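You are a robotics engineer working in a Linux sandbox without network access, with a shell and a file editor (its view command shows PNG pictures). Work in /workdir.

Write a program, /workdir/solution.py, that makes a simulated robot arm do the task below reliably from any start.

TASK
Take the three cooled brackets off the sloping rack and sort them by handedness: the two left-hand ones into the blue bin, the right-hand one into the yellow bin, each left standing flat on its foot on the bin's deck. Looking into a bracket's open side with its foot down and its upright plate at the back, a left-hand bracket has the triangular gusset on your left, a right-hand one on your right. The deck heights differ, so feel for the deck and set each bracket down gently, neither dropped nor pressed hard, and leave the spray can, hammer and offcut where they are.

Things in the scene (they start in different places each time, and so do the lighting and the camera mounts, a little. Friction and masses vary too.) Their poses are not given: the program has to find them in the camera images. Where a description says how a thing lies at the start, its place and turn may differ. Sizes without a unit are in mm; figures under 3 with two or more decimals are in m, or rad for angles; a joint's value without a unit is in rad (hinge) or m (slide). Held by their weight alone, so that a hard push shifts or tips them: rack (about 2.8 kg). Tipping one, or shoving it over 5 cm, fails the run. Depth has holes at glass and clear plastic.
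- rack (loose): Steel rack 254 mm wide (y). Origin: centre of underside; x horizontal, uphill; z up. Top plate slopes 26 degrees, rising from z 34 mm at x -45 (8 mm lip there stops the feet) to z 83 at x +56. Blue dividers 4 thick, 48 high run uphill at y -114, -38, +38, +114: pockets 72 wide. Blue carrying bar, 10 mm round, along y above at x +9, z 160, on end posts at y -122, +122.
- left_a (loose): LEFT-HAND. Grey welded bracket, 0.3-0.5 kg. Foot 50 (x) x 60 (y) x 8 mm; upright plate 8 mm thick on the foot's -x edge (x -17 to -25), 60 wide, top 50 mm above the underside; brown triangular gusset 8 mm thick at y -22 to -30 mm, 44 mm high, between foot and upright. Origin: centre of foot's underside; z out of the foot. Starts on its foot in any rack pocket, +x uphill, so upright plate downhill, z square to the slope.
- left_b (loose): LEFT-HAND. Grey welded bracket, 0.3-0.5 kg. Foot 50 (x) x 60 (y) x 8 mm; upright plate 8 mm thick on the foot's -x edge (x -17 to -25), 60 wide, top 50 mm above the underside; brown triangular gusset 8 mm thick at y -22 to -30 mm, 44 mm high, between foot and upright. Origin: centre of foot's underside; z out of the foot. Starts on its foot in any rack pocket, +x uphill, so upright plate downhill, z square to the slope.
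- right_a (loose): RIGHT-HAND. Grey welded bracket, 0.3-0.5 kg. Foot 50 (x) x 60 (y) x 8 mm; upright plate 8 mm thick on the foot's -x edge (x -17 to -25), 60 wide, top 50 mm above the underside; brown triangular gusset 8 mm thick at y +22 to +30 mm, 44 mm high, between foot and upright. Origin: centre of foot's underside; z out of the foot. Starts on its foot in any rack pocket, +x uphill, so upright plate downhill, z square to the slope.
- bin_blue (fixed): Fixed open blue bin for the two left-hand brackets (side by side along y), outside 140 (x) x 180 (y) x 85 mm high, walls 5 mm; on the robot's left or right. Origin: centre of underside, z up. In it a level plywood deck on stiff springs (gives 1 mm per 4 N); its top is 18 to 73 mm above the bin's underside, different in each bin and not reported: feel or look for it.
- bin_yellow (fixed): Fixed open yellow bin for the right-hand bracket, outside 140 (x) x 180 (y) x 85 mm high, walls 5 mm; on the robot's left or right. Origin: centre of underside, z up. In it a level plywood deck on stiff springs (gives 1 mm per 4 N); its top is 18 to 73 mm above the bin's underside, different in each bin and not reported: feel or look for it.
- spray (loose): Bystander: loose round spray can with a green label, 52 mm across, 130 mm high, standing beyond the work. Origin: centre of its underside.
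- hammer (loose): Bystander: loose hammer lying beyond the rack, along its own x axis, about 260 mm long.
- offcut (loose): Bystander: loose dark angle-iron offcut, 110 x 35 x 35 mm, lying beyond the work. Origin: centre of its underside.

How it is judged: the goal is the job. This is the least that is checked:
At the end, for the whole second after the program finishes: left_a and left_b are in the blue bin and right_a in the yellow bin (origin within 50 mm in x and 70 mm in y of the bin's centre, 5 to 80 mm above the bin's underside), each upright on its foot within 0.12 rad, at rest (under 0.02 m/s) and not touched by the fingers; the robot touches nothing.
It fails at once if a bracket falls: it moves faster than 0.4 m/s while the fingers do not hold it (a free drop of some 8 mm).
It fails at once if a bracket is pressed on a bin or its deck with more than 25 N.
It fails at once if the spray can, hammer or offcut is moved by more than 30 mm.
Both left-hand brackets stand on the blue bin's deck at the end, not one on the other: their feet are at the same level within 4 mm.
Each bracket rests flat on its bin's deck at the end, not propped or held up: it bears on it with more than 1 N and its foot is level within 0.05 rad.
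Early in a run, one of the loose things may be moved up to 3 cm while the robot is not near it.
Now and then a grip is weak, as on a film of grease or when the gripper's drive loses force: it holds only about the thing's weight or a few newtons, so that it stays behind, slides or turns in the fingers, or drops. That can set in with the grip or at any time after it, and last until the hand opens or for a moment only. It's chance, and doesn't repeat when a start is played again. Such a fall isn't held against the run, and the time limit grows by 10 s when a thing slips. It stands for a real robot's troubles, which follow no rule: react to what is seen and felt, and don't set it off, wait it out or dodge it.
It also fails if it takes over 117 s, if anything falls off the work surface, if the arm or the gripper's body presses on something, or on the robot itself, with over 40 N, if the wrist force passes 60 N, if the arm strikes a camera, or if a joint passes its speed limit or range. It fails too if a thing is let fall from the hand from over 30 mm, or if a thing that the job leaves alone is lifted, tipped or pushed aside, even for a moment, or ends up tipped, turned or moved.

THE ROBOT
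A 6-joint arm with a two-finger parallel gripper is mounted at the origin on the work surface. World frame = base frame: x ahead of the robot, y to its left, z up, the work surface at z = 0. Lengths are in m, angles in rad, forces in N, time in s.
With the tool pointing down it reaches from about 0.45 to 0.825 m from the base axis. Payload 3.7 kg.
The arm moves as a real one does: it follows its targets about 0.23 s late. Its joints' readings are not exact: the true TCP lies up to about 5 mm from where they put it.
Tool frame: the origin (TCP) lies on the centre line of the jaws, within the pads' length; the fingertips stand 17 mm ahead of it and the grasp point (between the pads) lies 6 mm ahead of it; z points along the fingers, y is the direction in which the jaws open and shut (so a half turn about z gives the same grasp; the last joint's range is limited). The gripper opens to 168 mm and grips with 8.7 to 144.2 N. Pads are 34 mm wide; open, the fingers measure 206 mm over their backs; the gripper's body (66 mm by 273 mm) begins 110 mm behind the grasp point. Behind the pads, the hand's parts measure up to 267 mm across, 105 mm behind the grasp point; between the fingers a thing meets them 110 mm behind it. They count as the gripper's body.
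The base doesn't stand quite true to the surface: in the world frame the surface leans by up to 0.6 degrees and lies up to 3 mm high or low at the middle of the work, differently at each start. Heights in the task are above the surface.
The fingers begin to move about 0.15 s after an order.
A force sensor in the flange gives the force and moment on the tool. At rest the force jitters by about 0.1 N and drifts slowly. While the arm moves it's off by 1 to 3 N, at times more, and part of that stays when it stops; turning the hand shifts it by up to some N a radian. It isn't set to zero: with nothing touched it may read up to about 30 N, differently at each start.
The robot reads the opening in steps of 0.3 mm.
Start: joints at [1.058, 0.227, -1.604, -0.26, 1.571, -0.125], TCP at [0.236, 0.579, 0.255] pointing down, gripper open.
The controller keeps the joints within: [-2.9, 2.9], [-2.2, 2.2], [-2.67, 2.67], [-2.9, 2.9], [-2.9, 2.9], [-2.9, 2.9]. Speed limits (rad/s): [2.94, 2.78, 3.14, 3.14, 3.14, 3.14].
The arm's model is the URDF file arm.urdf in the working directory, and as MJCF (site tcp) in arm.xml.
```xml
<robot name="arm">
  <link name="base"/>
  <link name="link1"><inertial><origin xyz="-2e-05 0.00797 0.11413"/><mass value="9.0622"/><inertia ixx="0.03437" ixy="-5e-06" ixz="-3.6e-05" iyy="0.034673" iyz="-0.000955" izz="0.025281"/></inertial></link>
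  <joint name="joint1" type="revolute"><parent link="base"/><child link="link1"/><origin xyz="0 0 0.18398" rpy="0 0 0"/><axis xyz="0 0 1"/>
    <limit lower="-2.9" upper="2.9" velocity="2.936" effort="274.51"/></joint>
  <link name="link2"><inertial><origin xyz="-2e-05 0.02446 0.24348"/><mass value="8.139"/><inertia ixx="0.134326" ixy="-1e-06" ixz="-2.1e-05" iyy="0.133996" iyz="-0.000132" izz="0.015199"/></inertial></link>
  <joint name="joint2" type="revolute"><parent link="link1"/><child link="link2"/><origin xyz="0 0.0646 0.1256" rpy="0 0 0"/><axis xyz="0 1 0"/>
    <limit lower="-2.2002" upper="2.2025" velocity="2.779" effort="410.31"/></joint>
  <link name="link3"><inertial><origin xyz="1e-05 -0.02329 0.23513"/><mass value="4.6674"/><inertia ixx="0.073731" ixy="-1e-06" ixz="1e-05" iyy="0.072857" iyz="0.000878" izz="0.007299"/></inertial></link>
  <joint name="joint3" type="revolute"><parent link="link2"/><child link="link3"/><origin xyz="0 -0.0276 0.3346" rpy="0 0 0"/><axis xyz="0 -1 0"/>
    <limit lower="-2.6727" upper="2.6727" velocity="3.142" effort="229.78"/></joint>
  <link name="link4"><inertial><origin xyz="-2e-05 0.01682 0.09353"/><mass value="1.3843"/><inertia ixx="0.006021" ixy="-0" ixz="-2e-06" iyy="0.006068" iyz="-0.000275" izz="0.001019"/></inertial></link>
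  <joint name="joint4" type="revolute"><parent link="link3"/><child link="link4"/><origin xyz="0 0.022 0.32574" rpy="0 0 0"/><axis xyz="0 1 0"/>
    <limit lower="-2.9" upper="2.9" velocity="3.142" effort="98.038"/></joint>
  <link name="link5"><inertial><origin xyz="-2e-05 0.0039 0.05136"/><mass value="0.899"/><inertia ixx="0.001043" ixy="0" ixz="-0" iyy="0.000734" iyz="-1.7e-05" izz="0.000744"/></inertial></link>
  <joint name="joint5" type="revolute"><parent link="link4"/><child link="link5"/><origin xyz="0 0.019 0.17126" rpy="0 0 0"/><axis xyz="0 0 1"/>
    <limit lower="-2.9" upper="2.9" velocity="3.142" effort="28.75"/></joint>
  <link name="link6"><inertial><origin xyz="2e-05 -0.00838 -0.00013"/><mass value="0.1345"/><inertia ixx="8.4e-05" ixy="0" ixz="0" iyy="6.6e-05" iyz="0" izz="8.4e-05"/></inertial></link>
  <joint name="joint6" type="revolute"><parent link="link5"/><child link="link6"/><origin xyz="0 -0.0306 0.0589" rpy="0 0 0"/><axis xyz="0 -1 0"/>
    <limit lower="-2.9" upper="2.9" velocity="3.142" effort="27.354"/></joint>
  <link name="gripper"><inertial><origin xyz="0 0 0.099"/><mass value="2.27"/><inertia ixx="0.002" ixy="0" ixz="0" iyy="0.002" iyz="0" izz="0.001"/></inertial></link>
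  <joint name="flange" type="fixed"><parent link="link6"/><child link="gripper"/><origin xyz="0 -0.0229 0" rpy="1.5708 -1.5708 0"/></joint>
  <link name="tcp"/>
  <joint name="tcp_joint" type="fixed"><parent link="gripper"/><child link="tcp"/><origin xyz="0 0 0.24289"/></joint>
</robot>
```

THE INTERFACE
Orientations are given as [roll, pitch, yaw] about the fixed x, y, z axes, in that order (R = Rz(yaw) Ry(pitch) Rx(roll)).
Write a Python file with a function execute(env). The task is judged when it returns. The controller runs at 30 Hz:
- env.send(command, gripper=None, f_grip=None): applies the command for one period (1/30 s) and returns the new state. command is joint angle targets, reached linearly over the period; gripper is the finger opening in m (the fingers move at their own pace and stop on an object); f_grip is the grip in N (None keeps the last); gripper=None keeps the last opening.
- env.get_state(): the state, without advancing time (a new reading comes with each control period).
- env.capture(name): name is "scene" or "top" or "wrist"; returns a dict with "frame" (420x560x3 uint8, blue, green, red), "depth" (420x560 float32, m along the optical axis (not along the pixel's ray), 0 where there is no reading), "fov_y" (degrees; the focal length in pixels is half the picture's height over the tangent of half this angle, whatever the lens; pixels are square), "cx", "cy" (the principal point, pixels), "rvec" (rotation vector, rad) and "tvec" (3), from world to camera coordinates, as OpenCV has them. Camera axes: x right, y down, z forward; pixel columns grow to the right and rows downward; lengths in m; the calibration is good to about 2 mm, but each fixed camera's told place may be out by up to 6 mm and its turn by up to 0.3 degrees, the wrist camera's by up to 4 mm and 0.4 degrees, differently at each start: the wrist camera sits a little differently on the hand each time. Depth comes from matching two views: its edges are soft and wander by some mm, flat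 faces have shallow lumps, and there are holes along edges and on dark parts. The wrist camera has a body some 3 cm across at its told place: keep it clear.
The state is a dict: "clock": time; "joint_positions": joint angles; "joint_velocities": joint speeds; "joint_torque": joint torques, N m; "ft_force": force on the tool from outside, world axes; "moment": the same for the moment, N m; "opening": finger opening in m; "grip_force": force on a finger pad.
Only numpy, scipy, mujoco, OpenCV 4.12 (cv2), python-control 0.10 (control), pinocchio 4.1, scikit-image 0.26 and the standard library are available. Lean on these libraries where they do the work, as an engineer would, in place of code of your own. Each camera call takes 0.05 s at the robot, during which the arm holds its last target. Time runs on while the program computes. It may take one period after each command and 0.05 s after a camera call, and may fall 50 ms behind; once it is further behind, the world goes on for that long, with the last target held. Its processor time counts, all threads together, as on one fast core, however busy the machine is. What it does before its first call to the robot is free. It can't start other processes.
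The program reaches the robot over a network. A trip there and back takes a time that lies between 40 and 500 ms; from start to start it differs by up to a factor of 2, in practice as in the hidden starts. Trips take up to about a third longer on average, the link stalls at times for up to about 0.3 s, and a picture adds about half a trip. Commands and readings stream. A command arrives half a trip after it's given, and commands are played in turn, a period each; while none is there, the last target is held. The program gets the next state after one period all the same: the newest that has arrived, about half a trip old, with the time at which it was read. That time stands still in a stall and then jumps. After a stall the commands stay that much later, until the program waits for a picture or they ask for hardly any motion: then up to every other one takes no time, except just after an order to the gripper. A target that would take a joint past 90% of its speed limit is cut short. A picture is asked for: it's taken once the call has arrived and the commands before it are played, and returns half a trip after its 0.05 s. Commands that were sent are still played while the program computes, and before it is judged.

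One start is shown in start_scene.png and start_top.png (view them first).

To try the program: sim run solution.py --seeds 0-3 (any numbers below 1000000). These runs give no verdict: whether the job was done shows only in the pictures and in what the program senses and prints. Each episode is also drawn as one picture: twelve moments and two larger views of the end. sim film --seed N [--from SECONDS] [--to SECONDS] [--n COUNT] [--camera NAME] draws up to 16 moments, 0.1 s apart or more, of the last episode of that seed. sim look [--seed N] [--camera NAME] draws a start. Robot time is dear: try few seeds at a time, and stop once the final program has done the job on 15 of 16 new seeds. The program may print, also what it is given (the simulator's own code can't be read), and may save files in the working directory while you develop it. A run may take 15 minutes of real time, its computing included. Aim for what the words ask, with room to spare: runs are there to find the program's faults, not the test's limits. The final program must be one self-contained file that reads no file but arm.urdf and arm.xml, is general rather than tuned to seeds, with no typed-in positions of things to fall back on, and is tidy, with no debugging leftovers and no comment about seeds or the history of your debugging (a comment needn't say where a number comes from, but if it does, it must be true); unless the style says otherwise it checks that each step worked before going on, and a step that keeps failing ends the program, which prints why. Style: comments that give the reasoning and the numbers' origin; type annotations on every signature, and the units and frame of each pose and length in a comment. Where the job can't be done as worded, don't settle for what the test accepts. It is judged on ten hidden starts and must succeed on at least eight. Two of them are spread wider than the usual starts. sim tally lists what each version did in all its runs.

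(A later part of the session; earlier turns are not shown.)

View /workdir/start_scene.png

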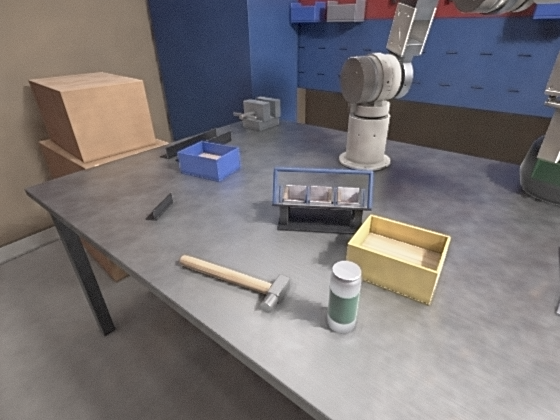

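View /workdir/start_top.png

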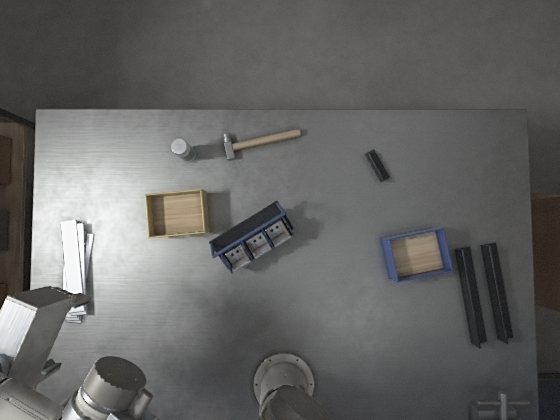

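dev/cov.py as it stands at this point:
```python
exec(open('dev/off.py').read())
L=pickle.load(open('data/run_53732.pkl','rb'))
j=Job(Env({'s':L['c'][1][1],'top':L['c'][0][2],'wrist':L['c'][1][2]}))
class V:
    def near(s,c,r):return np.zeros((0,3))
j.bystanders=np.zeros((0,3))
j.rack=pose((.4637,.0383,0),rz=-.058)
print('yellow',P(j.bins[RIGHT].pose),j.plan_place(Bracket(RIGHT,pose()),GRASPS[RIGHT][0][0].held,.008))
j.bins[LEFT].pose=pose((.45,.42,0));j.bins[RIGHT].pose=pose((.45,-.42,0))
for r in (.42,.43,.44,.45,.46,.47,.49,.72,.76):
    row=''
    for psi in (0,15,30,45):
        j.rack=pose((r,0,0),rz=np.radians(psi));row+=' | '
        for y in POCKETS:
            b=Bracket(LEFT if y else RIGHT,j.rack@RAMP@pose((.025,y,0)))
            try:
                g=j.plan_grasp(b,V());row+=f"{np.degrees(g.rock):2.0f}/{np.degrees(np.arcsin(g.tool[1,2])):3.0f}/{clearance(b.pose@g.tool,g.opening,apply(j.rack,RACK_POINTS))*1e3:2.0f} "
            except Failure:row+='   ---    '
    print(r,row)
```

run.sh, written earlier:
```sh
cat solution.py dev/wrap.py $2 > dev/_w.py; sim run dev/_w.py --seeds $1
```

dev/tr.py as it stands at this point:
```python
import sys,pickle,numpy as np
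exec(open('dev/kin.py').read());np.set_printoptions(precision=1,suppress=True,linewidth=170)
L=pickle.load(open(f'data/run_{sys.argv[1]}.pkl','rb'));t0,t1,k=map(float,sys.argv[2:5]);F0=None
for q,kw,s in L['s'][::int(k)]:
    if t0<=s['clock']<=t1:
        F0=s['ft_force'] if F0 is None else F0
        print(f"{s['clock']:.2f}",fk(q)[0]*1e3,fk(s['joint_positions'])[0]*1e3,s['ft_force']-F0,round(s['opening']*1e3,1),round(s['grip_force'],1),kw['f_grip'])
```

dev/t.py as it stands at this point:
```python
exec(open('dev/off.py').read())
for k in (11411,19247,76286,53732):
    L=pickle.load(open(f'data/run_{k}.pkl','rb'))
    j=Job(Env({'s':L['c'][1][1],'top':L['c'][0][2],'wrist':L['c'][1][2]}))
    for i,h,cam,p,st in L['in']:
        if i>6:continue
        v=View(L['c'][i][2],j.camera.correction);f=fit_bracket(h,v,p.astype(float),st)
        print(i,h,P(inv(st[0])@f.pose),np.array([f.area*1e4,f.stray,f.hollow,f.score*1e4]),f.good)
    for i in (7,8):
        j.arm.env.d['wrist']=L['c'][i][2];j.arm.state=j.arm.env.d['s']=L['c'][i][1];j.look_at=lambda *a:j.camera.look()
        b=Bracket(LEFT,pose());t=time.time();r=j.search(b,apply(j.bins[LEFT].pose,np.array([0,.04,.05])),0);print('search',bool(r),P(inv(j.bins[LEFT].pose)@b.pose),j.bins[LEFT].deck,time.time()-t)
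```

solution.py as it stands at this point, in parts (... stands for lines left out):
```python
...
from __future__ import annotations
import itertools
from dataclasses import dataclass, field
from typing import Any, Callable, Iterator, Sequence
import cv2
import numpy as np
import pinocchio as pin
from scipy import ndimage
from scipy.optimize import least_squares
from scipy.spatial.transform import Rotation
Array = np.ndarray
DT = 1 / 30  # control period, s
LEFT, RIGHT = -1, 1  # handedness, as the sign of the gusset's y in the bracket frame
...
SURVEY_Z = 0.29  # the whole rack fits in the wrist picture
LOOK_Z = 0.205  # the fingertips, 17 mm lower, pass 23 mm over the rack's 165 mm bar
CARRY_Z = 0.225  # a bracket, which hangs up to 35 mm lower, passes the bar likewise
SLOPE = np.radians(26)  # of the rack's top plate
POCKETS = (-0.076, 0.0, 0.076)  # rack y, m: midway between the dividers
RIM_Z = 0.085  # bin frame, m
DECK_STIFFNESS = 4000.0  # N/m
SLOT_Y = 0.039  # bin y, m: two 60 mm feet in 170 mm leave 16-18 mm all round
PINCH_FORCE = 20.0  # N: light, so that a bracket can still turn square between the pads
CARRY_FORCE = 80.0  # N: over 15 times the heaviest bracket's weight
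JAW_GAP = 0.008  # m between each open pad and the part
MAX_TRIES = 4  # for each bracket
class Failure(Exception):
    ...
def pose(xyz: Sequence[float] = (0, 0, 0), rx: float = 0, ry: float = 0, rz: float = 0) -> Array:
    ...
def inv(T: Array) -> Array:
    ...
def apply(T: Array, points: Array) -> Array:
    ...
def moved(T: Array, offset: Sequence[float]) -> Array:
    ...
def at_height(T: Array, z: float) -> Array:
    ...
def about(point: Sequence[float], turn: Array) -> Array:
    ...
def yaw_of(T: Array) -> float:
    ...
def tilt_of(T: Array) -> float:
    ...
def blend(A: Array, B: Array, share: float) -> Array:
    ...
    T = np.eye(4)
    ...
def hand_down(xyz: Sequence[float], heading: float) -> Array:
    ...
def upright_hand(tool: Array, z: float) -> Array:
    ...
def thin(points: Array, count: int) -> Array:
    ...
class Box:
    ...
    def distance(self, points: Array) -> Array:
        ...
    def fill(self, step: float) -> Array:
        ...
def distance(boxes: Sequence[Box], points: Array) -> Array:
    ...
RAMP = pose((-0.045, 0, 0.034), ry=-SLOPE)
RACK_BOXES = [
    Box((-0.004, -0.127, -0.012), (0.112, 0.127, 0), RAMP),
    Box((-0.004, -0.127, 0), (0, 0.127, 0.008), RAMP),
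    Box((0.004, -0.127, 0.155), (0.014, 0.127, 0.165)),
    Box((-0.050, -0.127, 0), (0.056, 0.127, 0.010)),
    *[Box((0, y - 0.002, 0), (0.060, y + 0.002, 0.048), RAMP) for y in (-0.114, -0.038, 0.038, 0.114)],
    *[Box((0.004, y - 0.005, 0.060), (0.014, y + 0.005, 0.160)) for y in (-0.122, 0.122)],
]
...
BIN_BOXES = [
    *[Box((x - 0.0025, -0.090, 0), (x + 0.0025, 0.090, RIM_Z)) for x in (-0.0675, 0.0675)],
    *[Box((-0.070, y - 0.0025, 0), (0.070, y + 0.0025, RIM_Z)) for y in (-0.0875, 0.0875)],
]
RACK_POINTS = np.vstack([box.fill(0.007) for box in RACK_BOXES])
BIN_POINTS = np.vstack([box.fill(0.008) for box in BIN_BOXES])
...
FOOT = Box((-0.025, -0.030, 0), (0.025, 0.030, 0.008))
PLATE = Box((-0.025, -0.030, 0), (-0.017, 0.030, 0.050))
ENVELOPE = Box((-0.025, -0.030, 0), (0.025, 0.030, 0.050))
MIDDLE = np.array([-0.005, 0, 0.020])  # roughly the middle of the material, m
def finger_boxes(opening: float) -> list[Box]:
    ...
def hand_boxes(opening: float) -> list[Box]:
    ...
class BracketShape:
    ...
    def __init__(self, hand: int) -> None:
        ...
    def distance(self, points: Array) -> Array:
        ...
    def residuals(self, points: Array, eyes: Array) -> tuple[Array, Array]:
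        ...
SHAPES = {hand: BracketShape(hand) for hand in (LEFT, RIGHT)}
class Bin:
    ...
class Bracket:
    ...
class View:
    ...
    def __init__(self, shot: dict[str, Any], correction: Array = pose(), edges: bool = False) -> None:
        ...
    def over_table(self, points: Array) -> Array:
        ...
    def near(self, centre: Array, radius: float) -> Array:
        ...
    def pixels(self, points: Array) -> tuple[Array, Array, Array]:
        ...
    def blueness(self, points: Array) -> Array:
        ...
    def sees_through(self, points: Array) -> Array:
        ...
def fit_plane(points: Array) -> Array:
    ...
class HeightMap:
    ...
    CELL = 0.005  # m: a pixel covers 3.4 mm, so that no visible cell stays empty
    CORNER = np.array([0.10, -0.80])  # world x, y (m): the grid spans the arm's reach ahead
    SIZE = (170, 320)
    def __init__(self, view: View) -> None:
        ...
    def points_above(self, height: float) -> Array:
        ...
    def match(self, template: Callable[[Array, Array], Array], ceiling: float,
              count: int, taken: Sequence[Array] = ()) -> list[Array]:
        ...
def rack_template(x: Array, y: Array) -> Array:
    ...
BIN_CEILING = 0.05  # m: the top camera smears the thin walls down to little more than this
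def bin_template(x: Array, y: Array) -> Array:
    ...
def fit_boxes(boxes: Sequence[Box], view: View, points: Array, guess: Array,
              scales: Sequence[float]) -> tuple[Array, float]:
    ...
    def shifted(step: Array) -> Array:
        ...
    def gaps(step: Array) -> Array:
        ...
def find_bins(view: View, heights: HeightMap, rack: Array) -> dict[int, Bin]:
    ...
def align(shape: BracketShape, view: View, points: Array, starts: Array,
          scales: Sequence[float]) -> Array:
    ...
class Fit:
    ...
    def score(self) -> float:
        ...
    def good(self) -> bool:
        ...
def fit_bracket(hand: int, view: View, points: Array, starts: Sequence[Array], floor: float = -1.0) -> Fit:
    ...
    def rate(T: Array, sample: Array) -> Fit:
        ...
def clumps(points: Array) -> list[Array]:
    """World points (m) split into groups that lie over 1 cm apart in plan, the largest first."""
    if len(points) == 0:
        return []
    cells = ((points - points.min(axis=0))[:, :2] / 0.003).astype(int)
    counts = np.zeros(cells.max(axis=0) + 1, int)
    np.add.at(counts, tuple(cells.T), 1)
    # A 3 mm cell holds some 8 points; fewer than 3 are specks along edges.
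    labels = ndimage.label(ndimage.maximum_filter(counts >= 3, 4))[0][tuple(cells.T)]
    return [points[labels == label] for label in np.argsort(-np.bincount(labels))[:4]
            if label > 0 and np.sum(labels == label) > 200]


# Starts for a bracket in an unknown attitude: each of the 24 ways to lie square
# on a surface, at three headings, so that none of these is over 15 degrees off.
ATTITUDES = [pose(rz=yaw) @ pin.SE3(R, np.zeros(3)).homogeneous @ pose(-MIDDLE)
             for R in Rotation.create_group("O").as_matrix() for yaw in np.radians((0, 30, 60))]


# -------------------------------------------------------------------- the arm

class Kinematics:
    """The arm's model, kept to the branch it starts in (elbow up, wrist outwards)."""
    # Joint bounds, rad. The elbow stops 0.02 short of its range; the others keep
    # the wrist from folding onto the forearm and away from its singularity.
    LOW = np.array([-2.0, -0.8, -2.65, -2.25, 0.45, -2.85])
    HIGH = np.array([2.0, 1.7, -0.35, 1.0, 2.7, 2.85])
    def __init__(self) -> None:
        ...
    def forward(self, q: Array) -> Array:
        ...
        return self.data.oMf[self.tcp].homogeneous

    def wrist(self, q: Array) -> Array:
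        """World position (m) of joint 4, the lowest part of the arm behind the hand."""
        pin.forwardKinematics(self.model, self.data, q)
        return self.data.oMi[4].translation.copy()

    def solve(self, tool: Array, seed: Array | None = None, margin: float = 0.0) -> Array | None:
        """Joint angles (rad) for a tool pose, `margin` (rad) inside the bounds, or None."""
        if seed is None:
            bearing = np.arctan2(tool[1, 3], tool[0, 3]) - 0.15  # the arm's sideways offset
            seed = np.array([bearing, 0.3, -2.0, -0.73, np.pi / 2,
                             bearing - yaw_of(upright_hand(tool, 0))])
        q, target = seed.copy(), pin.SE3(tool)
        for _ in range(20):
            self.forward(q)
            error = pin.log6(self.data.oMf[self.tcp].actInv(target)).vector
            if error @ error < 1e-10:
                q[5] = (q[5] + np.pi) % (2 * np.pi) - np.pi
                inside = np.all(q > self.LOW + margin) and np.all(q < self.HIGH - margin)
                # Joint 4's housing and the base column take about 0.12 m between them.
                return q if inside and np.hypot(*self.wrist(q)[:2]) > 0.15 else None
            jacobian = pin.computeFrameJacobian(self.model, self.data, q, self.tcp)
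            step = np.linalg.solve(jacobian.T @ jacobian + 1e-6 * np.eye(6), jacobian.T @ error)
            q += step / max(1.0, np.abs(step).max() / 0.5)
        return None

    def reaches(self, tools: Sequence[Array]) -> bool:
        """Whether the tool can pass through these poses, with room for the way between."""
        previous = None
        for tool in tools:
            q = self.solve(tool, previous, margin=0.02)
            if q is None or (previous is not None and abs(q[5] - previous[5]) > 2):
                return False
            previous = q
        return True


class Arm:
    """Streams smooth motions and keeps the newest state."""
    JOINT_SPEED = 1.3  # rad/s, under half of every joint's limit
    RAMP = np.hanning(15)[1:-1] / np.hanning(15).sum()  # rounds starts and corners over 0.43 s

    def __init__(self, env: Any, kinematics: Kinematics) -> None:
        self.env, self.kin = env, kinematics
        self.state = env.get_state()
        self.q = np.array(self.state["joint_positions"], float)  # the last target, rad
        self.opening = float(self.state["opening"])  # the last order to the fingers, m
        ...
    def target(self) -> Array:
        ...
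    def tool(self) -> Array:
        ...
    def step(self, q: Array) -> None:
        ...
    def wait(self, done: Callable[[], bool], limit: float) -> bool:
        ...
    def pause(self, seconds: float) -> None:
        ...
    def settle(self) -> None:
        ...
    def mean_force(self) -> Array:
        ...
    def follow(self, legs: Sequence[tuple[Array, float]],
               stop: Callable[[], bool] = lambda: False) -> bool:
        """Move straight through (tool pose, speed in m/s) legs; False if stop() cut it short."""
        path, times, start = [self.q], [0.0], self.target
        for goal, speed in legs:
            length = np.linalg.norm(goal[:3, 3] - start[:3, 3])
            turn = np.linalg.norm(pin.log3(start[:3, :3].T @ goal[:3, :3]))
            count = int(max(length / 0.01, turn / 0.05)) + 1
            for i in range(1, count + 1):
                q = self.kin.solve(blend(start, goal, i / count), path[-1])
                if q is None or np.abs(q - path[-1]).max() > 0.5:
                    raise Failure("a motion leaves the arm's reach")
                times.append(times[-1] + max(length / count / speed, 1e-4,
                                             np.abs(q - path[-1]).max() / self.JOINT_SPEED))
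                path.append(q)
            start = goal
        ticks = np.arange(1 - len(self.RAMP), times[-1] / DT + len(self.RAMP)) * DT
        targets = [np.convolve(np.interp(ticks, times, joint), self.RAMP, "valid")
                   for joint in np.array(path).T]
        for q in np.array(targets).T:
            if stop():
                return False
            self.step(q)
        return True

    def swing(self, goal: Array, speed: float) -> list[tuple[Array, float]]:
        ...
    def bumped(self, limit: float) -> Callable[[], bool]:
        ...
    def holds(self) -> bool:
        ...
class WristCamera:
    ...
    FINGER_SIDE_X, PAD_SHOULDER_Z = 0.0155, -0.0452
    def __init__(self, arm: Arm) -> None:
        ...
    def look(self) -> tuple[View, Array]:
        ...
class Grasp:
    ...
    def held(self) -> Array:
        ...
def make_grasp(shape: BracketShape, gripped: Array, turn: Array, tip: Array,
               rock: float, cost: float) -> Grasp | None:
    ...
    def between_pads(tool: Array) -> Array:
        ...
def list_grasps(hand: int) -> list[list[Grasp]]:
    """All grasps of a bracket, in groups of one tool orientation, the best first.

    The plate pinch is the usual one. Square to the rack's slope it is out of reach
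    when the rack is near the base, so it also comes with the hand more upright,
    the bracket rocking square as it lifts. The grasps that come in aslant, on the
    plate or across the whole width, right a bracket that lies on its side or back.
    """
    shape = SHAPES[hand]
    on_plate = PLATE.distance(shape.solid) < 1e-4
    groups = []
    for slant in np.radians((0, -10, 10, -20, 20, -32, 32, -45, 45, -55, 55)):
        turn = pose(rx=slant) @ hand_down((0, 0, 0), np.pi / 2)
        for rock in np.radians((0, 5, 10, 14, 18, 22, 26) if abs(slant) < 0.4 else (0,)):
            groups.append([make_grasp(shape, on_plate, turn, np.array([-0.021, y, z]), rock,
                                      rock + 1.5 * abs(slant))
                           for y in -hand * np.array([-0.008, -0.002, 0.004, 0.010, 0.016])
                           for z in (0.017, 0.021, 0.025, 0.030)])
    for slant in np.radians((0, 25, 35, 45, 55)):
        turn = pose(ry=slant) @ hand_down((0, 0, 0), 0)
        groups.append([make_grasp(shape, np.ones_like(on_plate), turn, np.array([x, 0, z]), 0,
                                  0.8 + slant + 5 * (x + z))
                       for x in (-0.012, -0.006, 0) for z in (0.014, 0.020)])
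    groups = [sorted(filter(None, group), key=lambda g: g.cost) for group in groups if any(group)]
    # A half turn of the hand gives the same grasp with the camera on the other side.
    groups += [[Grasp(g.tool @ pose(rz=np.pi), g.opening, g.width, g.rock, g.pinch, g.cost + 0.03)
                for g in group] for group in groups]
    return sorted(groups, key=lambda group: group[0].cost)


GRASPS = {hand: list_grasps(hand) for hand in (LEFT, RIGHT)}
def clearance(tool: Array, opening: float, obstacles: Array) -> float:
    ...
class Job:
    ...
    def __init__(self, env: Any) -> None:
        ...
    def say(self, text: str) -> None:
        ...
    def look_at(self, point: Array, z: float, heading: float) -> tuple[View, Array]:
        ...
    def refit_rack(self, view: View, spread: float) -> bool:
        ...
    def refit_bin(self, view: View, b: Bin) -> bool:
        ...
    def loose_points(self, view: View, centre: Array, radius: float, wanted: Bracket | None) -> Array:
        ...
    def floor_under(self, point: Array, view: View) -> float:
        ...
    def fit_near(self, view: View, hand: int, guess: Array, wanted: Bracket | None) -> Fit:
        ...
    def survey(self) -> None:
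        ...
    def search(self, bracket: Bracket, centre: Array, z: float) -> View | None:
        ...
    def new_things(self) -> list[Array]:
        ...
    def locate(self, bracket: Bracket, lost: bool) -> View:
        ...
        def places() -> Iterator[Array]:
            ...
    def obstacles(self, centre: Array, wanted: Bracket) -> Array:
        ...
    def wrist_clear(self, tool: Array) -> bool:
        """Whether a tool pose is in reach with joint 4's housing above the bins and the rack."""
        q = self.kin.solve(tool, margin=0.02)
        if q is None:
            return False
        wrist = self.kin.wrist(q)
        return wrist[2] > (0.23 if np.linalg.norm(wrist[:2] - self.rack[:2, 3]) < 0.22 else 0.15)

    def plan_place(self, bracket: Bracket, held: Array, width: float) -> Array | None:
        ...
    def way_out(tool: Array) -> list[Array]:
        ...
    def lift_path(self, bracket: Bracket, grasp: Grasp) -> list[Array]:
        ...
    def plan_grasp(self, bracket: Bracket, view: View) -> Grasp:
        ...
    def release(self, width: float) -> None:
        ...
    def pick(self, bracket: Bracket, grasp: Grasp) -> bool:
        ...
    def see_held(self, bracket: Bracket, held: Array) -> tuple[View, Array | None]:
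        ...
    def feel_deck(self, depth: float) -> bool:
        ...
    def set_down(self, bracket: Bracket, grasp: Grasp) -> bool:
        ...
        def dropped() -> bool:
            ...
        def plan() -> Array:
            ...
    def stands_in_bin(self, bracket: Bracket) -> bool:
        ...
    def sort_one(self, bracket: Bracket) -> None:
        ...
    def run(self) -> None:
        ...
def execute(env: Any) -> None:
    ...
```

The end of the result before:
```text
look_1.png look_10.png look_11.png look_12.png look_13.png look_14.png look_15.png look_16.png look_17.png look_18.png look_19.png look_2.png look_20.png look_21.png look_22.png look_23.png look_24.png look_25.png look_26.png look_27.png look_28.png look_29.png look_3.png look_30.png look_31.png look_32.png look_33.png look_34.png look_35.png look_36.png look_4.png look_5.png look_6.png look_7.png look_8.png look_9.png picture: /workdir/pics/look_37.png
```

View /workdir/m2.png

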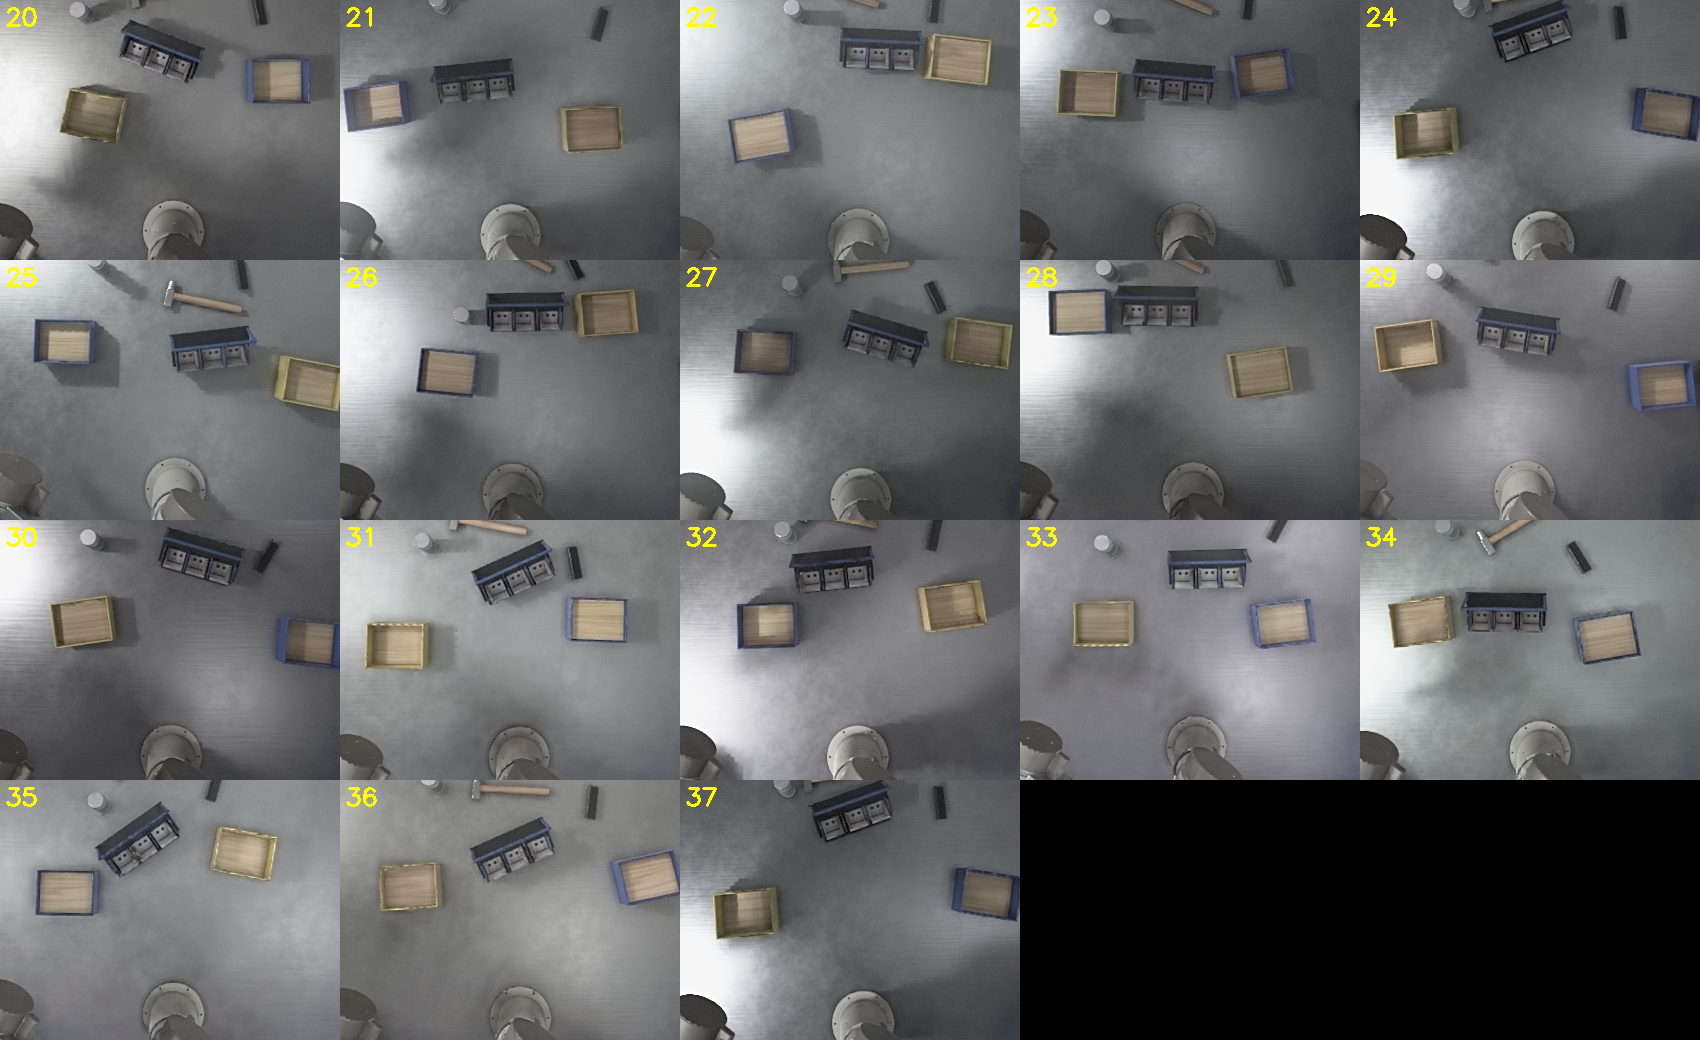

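```bash
cd /workdir; cat > dev/p.py <<'E'
exec(open('dev/ed.py').read())
sub("The elbow stops 0.02 short of its range;","The elbow stops 0.012 short of its range;")
sub("-0.8, -2.65, -2.25","-0.8, -2.66, -2.25")
sub('''                inside = np.all(q > self.LOW + margin) and np.all(q < self.HIGH - margin)
                # Joint 4's housing and the base column take about 0.12 m between them.
                return q if inside and np.hypot(*self.wrist(q)[:2]) > 0.15 else None
''','''                return q if np.all(q > self.LOW - slack) and np.all(q < self.HIGH + slack) else None
''')
sub("margin: float = 0.0) -> Array | None:","slack: float = 0.0) -> Array | None:")
sub("`margin` (rad) inside the bounds, or None.","at most `slack` (rad) outside the bounds, or None.")
between("    def reaches(","class Arm:",'''    def reaches(self, tools: Sequence[Array]) -> bool:
        """Whether the tool can pass through these poses in turn."""
        previous = None
        for tool in tools:
            q = self.solve(tool, previous)
            if q is None or (previous is not None and abs(q[5] - previous[5]) > 2):
                return False
            # Joint 4's housing and the base column, 0.4 m high, take some 0.12 m between them.
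            x, y, z = self.wrist(q)
            if np.hypot(x, y) < 0.15 and z < 0.45:
                return False
            previous = q
        return True


''')
sub(", margin=0.02)",")",2)
sub("q = self.kin.solve(blend(start, goal, i / count), path[-1])","# The ends are within the bounds; where the way between grazes one, it is bent.\n                q = self.kin.solve(blend(start, goal, i / count), path[-1], slack=0.03)")
sub("                path.append(q)\n","                path.append(np.clip(q, self.kin.LOW, self.kin.HIGH))\n")
sub("(0, 5, 10, 14, 18, 22, 26)","(0, 5, 10, 14, 18, 22, 25, 28, 31)")
sub("(0.017, 0.021, 0.025, 0.030)","(0.017, 0.021, 0.025, 0.029, 0.033)")
sub("-0.092))","-0.093))")
E
python3 dev/p.py; OMP_NUM_THREADS=1 python3 dev/cov.py | tail -9
cat > dev/tq.py <<'E'
import glob,sys;exec(open('dev/kin.py').read());np.set_printoptions(precision=3,suppress=True,linewidth=170)
for f in (glob.glob('data/run_*') if len(sys.argv)<2 else [f'data/run_{k}.pkl' for k in sys.argv[1:]]):
    L=pickle.load(open(f,'rb'));Q=np.array([s[0] for s in L['s']]);A=np.array([s[2]['joint_positions'] for s in L['s']]);R=[]
    for s in L['s']:
        D.qpos[:]=s[2]['joint_positions'];mujoco.mj_forward(m,D);R.append(s[2]['joint_torque']-D.qfrc_bias)
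    R=np.array(R);V=np.array([abs(s[2]['joint_velocities']).max() for s in L['s']]);k=(A[:,2]<-2.6)&(V<.1)
    print(f,Q[:,2].min().round(4),A[:,2].min().round(4),A[:,3].min().round(2),abs(R[k]).max(0) if k.any() else '',abs(R[(V<.1)&~k]).max(0))
E
python3 dev/tq.py
```

```text
0.42  | 28/ -0/ 7 31/ -0/ 3 28/ -0/ 7  | 25/ -0/11 18/ 20/ 8    ---     | 22/ -0/11 28/ -0/ 7    ---     | 10/ -0/ 9 10/ 10/ 9  0/ 32/12 
0.43  | 28/ -0/ 7 28/ -0/ 7 28/ -0/ 7  | 25/ -0/11 28/ -0/ 7 31/ -0/ 3  | 18/ -0/15  0/ 20/ 8    ---     |  5/ -0/15  5/ 10/ 9  0/ 32/12 
0.44  | 25/ -0/11 28/ -0/ 7 25/ -0/11  | 22/ -0/11 28/ -0/ 7 28/ -0/ 7  | 18/ -0/15 25/ -0/11  0/ 32/12  |  0/ -0/10  0/ 10/10 10/ 20/10 
0.45  | 25/ -0/11 25/ -0/11 25/ -0/11  | 22/ -0/11 25/ -0/11 28/ -0/ 7  | 14/ -0/15 25/ -0/11  0/ 32/12  |  0/ -0/10  0/ 10/10  5/ 20/10 
0.46  | 25/ -0/11 25/ -0/11 22/ -0/11  | 18/ -0/15 25/ -0/11 28/ -0/ 7  | 10/ -0/ 9 22/ -0/11 28/ -0/ 7  |  0/ -0/10  0/ 10/10  0/ 20/11 
0.47  | 22/ -0/11 22/ -0/11 22/ -0/11  | 18/ -0/15 22/ -0/11 25/ -0/11  | 10/ -0/ 9 22/ -0/11 28/ -0/ 7  |  0/ -0/10 14/ -0/15  0/ 20/11 
0.49  | 18/ -0/15 22/ -0/11 18/ -0/15  | 14/ -0/15 18/ -0/15 22/ -0/11  |  5/ -0/15 14/ -0/15 25/ -0/11  |  0/ -0/10  5/ -0/15 25/ -0/11 
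0.72  |  0/ -0/10  0/ -0/10  0/ -0/10  |  0/ -0/10  0/ -0/10  0/ -0/10  |  0/ -0/10  0/ -0/10  0/ -0/10  |  0/ -0/10  0/ -0/10  0/ -0/10 
0.76  |  0/ -0/10  0/ -0/10  0/ -0/10  |  0/ -0/10  0/ -0/10  0/ -0/10  |  0/ -0/10  0/ -0/10  0/ -0/10  |  0/ -0/10  0/ -0/10  0/ -0/10 
data/run_7204.pkl -2.6077 -2.6071 -1.53 [2.878 8.903 3.406 1.049 0.195 0.342] [17.548 31.47   8.129  3.391  0.619  0.573]
data/run_75251.pkl -2.5322 -2.5309 -2.03  [15.342 26.24  10.342  3.506  0.771  0.587]
data/run_50693.pkl -2.6194 -2.6194 -1.93 [ 3.902 14.27   3.422  3.09   0.392  0.462] [23.611 21.837 10.724  3.741  0.763  0.61 ]
data/run_21139.pkl -2.5986 -2.5959 -1.78  [20.224 28.178  9.196  3.583  0.647  0.549]
data/run_57044.pkl -2.6279 -2.6281 -1.92 [ 4.964 25.755  5.548  3.838  0.923  0.502] [19.522 24.579 10.747  3.799  0.699  0.577]
data/run_53732.pkl -2.6116 -2.6114 -1.0 [ 3.389 11.784  4.659  4.904  0.544  0.385] [17.868 31.858 12.123  3.724  0.519  0.482]
data/run_76286.pkl -2.4189 -2.4169 -1.92  [19.875 23.211 11.567  3.382  0.615  0.504]
data/run_11411.pkl -2.5927 -2.5903 -1.63  [16.378 31.713  9.36   3.933  0.615  0.57 ]
data/run_19247.pkl -2.6181 -2.616 -1.95  [21.357 23.666 10.504  3.306  0.849  0.566]
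```

```bash
cd /workdir; cat > dev/inj.py <<'E'

# fault injection: let go for a moment, T s after the n-th switch to carrying force
_send=_Env.send;_I={'n':0,'t':None,'f':None,'plan':None}
def _s(s,q,gripper=None,f_grip=None):
    if _I['plan'] is None:
        k=int(_L['c'][0][2]['frame'].sum())%100000;_I['plan']=PLAN.get(k,PLAN[0]);print('inject',_I['plan'])
    if f_grip==CARRY_FORCE and _I['f']!=CARRY_FORCE:_I['n']+=1;_I['t']=0
    _I['f']=f_grip
    if _I['t'] is not None:
        _I['t']+=DT;T=_I['plan'].get(_I['n'])
        if T is not None and T<_I['t']<T+.35:gripper=.012
    return _send(s,q,gripper=gripper,f_grip=f_grip)
_Env.send=_s
PLAN={0:{1:1.8},53732:{},11411:{1:0.35},19247:{1:2.3},76286:{1:5.3}}
E
sh dev/run.sh 4-7 dev/inj.py > out.txt; grep -v -e drawn -e printed -e survey out.txt;  python3 dev/tq.py 53732
```

```text
seed 4: ran (16.62 s, 0.55 s of it while the program computed)
  peaks (forces smoothed over 0.04 s; joint_speed as a share of its limit): {'wrist_N': 7.82, 'joint_speed': 0.41}
    inject {1: 0.35}
        3.9-  5.7 cpu0.21 locate: ('[532.1  36.6  48.8] rpy [ -1.4 -25.8  21. ]', 'in rack', '[ 24.7 -75.    0.5] rpy [-0.9  0.2  1. ]')
        5.7-  5.7 cpu0.06 plan_grasp: ('[-20.7  10.   38. ] rpy [-170.    0.   90.]', 10)
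        5.7- 11.9 cpu0.12 pick: (True, 0.002212, [[-5.1, -2.6, -7.1], [4.5, 2.9, 7.1]])
    [ 11.9 s] the left-hand bracket slipped out of the fingers
       11.9- 13.3 cpu0.47 search: (True, array([0.5196, 0.0323, 0.0646]))
       13.3- 15.0 cpu0.41 search: (True, array([0.4294, 0.0075, 0.0246]))
       11.9- 15.0 cpu0.88 locate: ('[444.9  17.9  29. ] rpy [ 13.3 -89.4  17.2]', 'in rack', '[-63.1 -63.8  21.5] rpy [ 10.3 -63.4  -0.1]')
    stopped: no grasp of the bracket is within reach and clear of other things
    log 11411
seed 5: ran (91.38 s, 0.67 s of it while the program computed)
  peaks (forces smoothed over 0.04 s; joint_speed as a share of its limit): {'wrist_N': 9.26, 'joint_speed': 0.45}
    inject {1: 2.3}
        4.1-  5.7 cpu0.21 locate: ('[523.7 -90.8  42.8] rpy [ -0.5 -25.9 -32.8]', 'in rack', '[ 23.5 -73.5   0.4] rpy [-0.6  0.1 -0.1]')
        5.7-  5.7 cpu0.03 plan_grasp: ('[-21.   4.  34.] rpy [180.  -0.  90.]', 0)
        5.7- 12.7 cpu0.13 pick: (True, 0.007899999999999999, [[-7.0, -2.3, -6.9], [2.8, 3.6, 4.9]])
    [ 14.0 s] the left-hand bracket slipped out of the fingers
       14.0- 16.0 cpu0.32 search: (True, array([0.5275, 0.14  , 0.211 ]))
       16.0- 17.5 cpu0.43 search: (True, array([0.4398, 0.109 , 0.0286]))
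       14.0- 17.5 cpu0.75 locate: ('[448.5  85.7  29. ] rpy [  89.3   -0.3 -142.4]', 'in rack', '[-122.8   30.6   56.4] rpy [  64.5   -8.2 -106.5]')
       17.5- 17.5 cpu0.05 plan_grasp: ('[-21.   13.   39.4] rpy [180.  32.  90.]', 0)
       17.5- 25.9 cpu0.17 pick: (True, 0.007584, [[-0.7, -3.4, -6.8], [6.3, 3.7, 4.4]])
       27.4- 28.2 cpu0.17 see_held: [ 1.9 -0.5  0.5] rpy [ 0.3 -0.1 -0.6]
       30.3- 33.9 cpu0.10 feel_deck: (True, [[-0.6, -3.0, -0.4], [0.3, 1.1, 11.6]], 'dz', np.float64(-7.4))
       33.9- 34.7 cpu0.19 see_held: [-0.3  0.1  0.1] rpy [-0.1  0.1  0.3]
         in bin True [-16.7  39.5  29.1] rpy [  -1.    -0.7 -178.6] deck 30.3 [390.8 422.    2.9] rpy [  0.    0.  -10.4]
    [ 37.8 s] a left-hand bracket stands in the blue bin
       37.8- 41.9 cpu0.24 locate: ('[564.  -27.5  43.3] rpy [ -0.1 -25.8 -32.6]', 'in rack', '[25.   1.   0.2] rpy [-0.   0.2  0.2]')
       41.9- 41.9 cpu0.03 plan_grasp: ('[-21.   4.  34.] rpy [180.  -0.  90.]', 0)
       41.9- 48.5 cpu0.12 pick: (True, 0.007584, [[-8.9, -3.2, -7.7], [1.4, 3.3, 5.2]])
       50.2- 51.0 cpu0.18 see_held: [ 1.  -1.2  0.3] rpy [ 0.  -0.  -2.5]
       53.1- 56.9 cpu0.13 feel_deck: (True, [[-2.0, -2.5, -0.8], [0.7, 0.3, 13.3]], 'dz', np.float64(-8.2))
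       56.9- 57.8 cpu0.18 see_held: [-0.1  0.4 -0. ] rpy [0.3 0.2 0.7]
         in bin True [  6.8 -37.4  27.9] rpy [ 0.4 -0.3  3.5] deck 29.3 [391.9 420.1   2.1] rpy [  0.    0.  -10.3]
    [ 60.2 s] a left-hand bracket stands in the blue bin
       60.2- 62.4 cpu0.20 locate: ('[605.6  36.8  43.8] rpy [  1.7 -25.3 -35. ]', 'in rack', '[25.9 77.8  0.4] rpy [ 0.7  0.7 -2.2]')
       62.4- 62.4 cpu0.05 plan_grasp: ('[-21.  -4.  34.] rpy [180.  -0.  90.]', 0)
       62.4- 68.2 cpu0.15 pick: (True, 0.003476, [[-6.6, -4.3, -5.0], [3.4, 2.2, 5.6]])
    [ 68.2 s] the right-hand bracket slipped out of the fingers
       68.2- 70.7 cpu0.43 search: (True, array([0.5946, 0.0438, 0.0597]))
       70.7- 72.2 cpu0.41 search: (True, array([0.5939, 0.0455, 0.0598]))
       68.2- 72.2 cpu0.84 locate: ('[604.8  38.2  44. ] rpy [  1.2 -26.  -33.7]', 'in rack', '[26.5 78.   0.3] rpy [ 0.6 -0.  -1.4]')
       72.2- 72.2 cpu0.05 plan_grasp: ('[-21.  -4.  34.] rpy [180.  -0.  90.]', 0)
       72.2- 79.1 cpu0.15 pick: (True, 0.007584, [[-6.3, -1.8, -7.8], [2.7, 3.9, 4.5]])
       80.9- 81.7 cpu0.12 see_held: [ 2.2 -1.2  0.5] rpy [ 0.4  0.2 -2.1]
       83.3- 86.8 cpu0.10 feel_deck: (True, [[-1.0, -0.4, -0.5], [2.2, 2.2, 12.4]], 'dz', np.float64(-7.6))
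       86.8- 87.6 cpu0.19 see_held: [0.1 0.1 0. ] rpy [-0.1 -0.2  0.1]
         in bin True [ 5.3  0.  66. ] rpy [1.  0.2 1.4] deck 67.4 [ 417.1 -360.1   -4.6] rpy [ 0.   0.  -7.9]
    [ 89.8 s] a right-hand bracket stands in the yellow bin
    done: all three brackets are sorted
    log 19247
seed 6: ran (62.92 s, 0.53 s of it while the program computed)
  peaks (forces smoothed over 0.04 s; joint_speed as a share of its limit): {'wrist_N': 26.58, 'joint_speed': 0.41}
    inject {1: 5.3}
        4.1-  5.7 cpu0.19 locate: ('[ 597.5 -177.2   48.9] rpy [ -1.7 -25.6 -22.9]', 'in rack', '[ 25.3 -77.2   0.9] rpy [-1.2  0.4  1. ]')
        5.7-  5.7 cpu0.02 plan_grasp: ('[-21.   4.  34.] rpy [180.  -0.  90.]', 0)
        5.7- 12.2 cpu0.12 pick: (True, 0.007899999999999999, [[-4.9, -2.7, -4.9], [6.6, 1.9, 4.8]])
       14.2- 15.1 cpu0.13 see_held: [  1.8   5.9 -15.2] rpy [ 6.8  0.3 -0.9]
       17.4- 18.9 cpu0.03 feel_deck: (False, [[-6.4, -4.4, 0.0], [1.3, 0.5, 27.0]], 'dz', np.float64(0.0))
    [ 18.9 s] the left-hand bracket slipped out of the fingers
       18.9- 21.7 cpu0.42 search: (True, array([0.4218, 0.3067, 0.0816]))
       21.7- 23.2 cpu0.35 search: (True, array([0.4296, 0.3107, 0.048 ]))
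       18.9- 23.2 cpu0.77 locate: ('[434.  310.8  28.2] rpy [-0.7  0.3 -3.6]', 'in rack', '[-296.9  301.5  135.1] rpy [ 9.  24.5 22.6]')
         in bin True [10.3 43.8 22.8] rpy [-0.7  0.3  0.3] deck 22.9 [420.7 267.8   5.4] rpy [ 0.   0.  -3.9]
    [ 23.2 s] a left-hand bracket stands in the blue bin
       23.2- 25.4 cpu0.21 locate: ('[ 627.6 -104.6   48.6] rpy [  0.6 -25.9 -23.5]', 'in rack', '[25.   1.1  0.5] rpy [1.2 0.1 1.1]')
       25.4- 25.4 cpu0.03 plan_grasp: ('[-21.  -4.  34.] rpy [180.  -0.  90.]', 0)
       25.4- 31.9 cpu0.13 pick: (True, 0.007584, [[-6.2, -4.2, -7.4], [2.7, 1.3, 6.6]])
       33.4- 34.1 cpu0.17 see_held: [2.1 1.4 0.3] rpy [-0.7  0.2 -1.7]
       35.8- 39.3 cpu0.09 feel_deck: (True, [[-2.7, -1.2, -0.4], [0.4, 2.2, 13.5]], 'dz', np.float64(-7.6))
       39.3- 40.0 cpu0.15 see_held: [-0.2 -0.1 -0.1] rpy [0.2 0.3 0.3]
         in bin True [ 5.6 -0.6 64.2] rpy [0.2 0.3 1.2] deck 65.5 [ 408.  -390.8    4.5] rpy [ 0.  -0.   8.7]
    [ 42.1 s] a right-hand bracket stands in the yellow bin
       42.1- 44.3 cpu0.22 locate: ('[659.4 -34.5  48.7] rpy [ -1.4 -25.9 -22.9]', 'in rack', '[24.4 78.   0.8] rpy [-0.6  0.1  1.5]')
       44.3- 44.3 cpu0.03 plan_grasp: ('[-21.   4.  34.] rpy [180.  -0.  90.]', 0)
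       44.3- 50.6 cpu0.13 pick: (True, 0.007584, [[-4.4, -2.7, -5.4], [3.2, 2.6, 6.7]])
       52.0- 52.7 cpu0.17 see_held: [1.9 0.3 0.4] rpy [ 0.7  0.3 -0.6]
       54.9- 58.4 cpu0.10 feel_deck: (True, [[-2.4, -1.3, -1.6], [0.7, 0.3, 13.4]], 'dz', np.float64(-7.8))
       58.4- 59.1 cpu0.22 see_held: [-0.5  0.4 -0. ] rpy [-0.   0.1 -0.1]
         in bin True [  5.8 -38.8  21.9] rpy [0.1 0.4 1.2] deck 22.9 [419.8 265.1   5.3] rpy [ 0.   0.  -4.4]
    [ 61.4 s] a left-hand bracket stands in the blue bin
    done: all three brackets are sorted
    log 76286
seed 7: ran (71.52 s, 0.65 s of it while the program computed)
  peaks (forces smoothed over 0.04 s; joint_speed as a share of its limit): {'wrist_N': 15.15, 'joint_speed': 0.35}
    inject {}
        3.8-  5.5 cpu0.20 locate: ('[437.3 -34.7  44.8] rpy [ -1.  -26.4  -1.3]', 'in rack', '[ 25.7 -75.4  -0.3] rpy [-0.1 -0.4  1.9]')
        5.5-  5.5 cpu0.04 plan_grasp: ('[-17.2   4.   49.1] rpy [-155.    0.   90.]', 25)
        5.5- 11.6 cpu0.11 pick: (True, 0.007584, [[-4.6, -3.0, -5.9], [5.7, 2.5, 7.1]])
       13.0- 13.8 cpu0.11 see_held: [ 2.   1.8 -2.1] rpy [ 1.1 -0.2  0.6]
       15.7- 19.5 cpu0.11 feel_deck: (True, [[-3.3, -0.2, 0.0], [0.3, 2.3, 12.9]], 'dz', np.float64(-7.5))
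       19.5- 20.3 cpu0.14 see_held: [0.1 0.2 0.1] rpy [ 0.1 -0.2 -0.3]
         in bin True [ 6.  39.3 43. ] rpy [ 0.2 -0.   2.1] deck 43.7 [ 591.4 -349.2   -1.8] rpy [ 0.  -0.   8.1]
    [ 22.6 s] a left-hand bracket stands in the blue bin
       22.6- 24.5 cpu0.22 locate: ('[441.8  39.2  45.3] rpy [  0.7 -26.7  -3.2]', 'in rack', '[26.  -0.6 -0.3] rpy [ 0.7 -0.7  0.1]')
       24.5- 24.5 cpu0.06 plan_grasp: ('[-17.2  -4.   49.1] rpy [-155.    0.   90.]', 25)
       24.5- 29.7 cpu0.10 pick: (True, 0.000632, [[-6.2, -2.7, -1.8], [1.7, 1.5, 8.4]])
    [ 29.7 s] the right-hand bracket slipped out of the fingers
       29.7- 32.0 cpu0.43 search: (True, array([0.4284, 0.0397, 0.0609]))
       32.0- 33.6 cpu0.46 search: (True, array([0.4291, 0.0391, 0.0606]))
       29.7- 33.6 cpu0.89 locate: ('[442.   40.2  45.4] rpy [  0.7 -26.6  -2.9]', 'in rack', '[26.   0.3 -0.2] rpy [ 0.9 -0.6  0.4]')
       33.6- 33.6 cpu0.07 plan_grasp: ('[-17.2  -4.   49.1] rpy [-155.    0.   90.]', 25)
       33.6- 39.6 cpu0.11 pick: (True, 0.007584, [[-9.8, -3.1, -7.5], [4.3, 1.7, 12.3]])
       40.9- 41.8 cpu0.16 see_held: [ 2.9  2.1 -2.1] rpy [ 0.2  0.  -1.7]
       43.4- 47.1 cpu0.12 feel_deck: (True, [[-2.5, -2.9, -3.4], [1.0, 0.4, 11.6]], 'dz', np.float64(-7.6))
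       47.1- 48.0 cpu0.15 see_held: [0.  0.2 0.1] rpy [ 0.2 -0.1  0.1]
         in bin True [ 5.6 -0.  67.6] rpy [ 0.7 -0.2  1.6] deck 68.7 [340.9 304.7   1.9] rpy [ 0.   0.  -5.9]
    [ 50.2 s] a right-hand bracket stands in the yellow bin
       50.2- 52.1 cpu0.25 locate: ('[447.1 116.2  46.2] rpy [ -1.3 -26.6  -1.9]', 'in rack', '[27.2 76.3 -0.3] rpy [-0.7 -0.6  1.1]')
       52.1- 52.1 cpu0.05 plan_grasp: ('[-18.4   4.   45.4] rpy [-158.    0.   90.]', 22)
       52.1- 58.1 cpu0.15 pick: (True, 0.007584, [[-5.4, -2.1, -6.1], [3.7, 3.0, 7.2]])
       60.2- 61.1 cpu0.19 see_held: [ 1.1  1.5 -1.7] rpy [ 1.3  0.  -0.1]
       63.0- 66.8 cpu0.11 feel_deck: (True, [[-2.9, -0.8, -1.9], [0.5, 2.4, 12.0]], 'dz', np.float64(-7.7))
       66.8- 67.6 cpu0.15 see_held: [ 1.  -0.   0.1] rpy [ 0.3 -0.3  0.4]
         in bin True [  7.5 -39.   42. ] rpy [-0.  -0.3  2.4] deck 42.8 [ 591.1 -351.    -2.2] rpy [ 0.  -0.   8.7]
    [ 69.9 s] a left-hand bracket stands in the blue bin
    done: all three brackets are sorted
    log 53732
4 run
data/run_53732.pkl -2.6287 -2.6286 -1.16 [ 3.547 13.575  3.893  4.079  0.468  0.385] [19.762 29.371 11.649  3.836  0.538  0.517]
```

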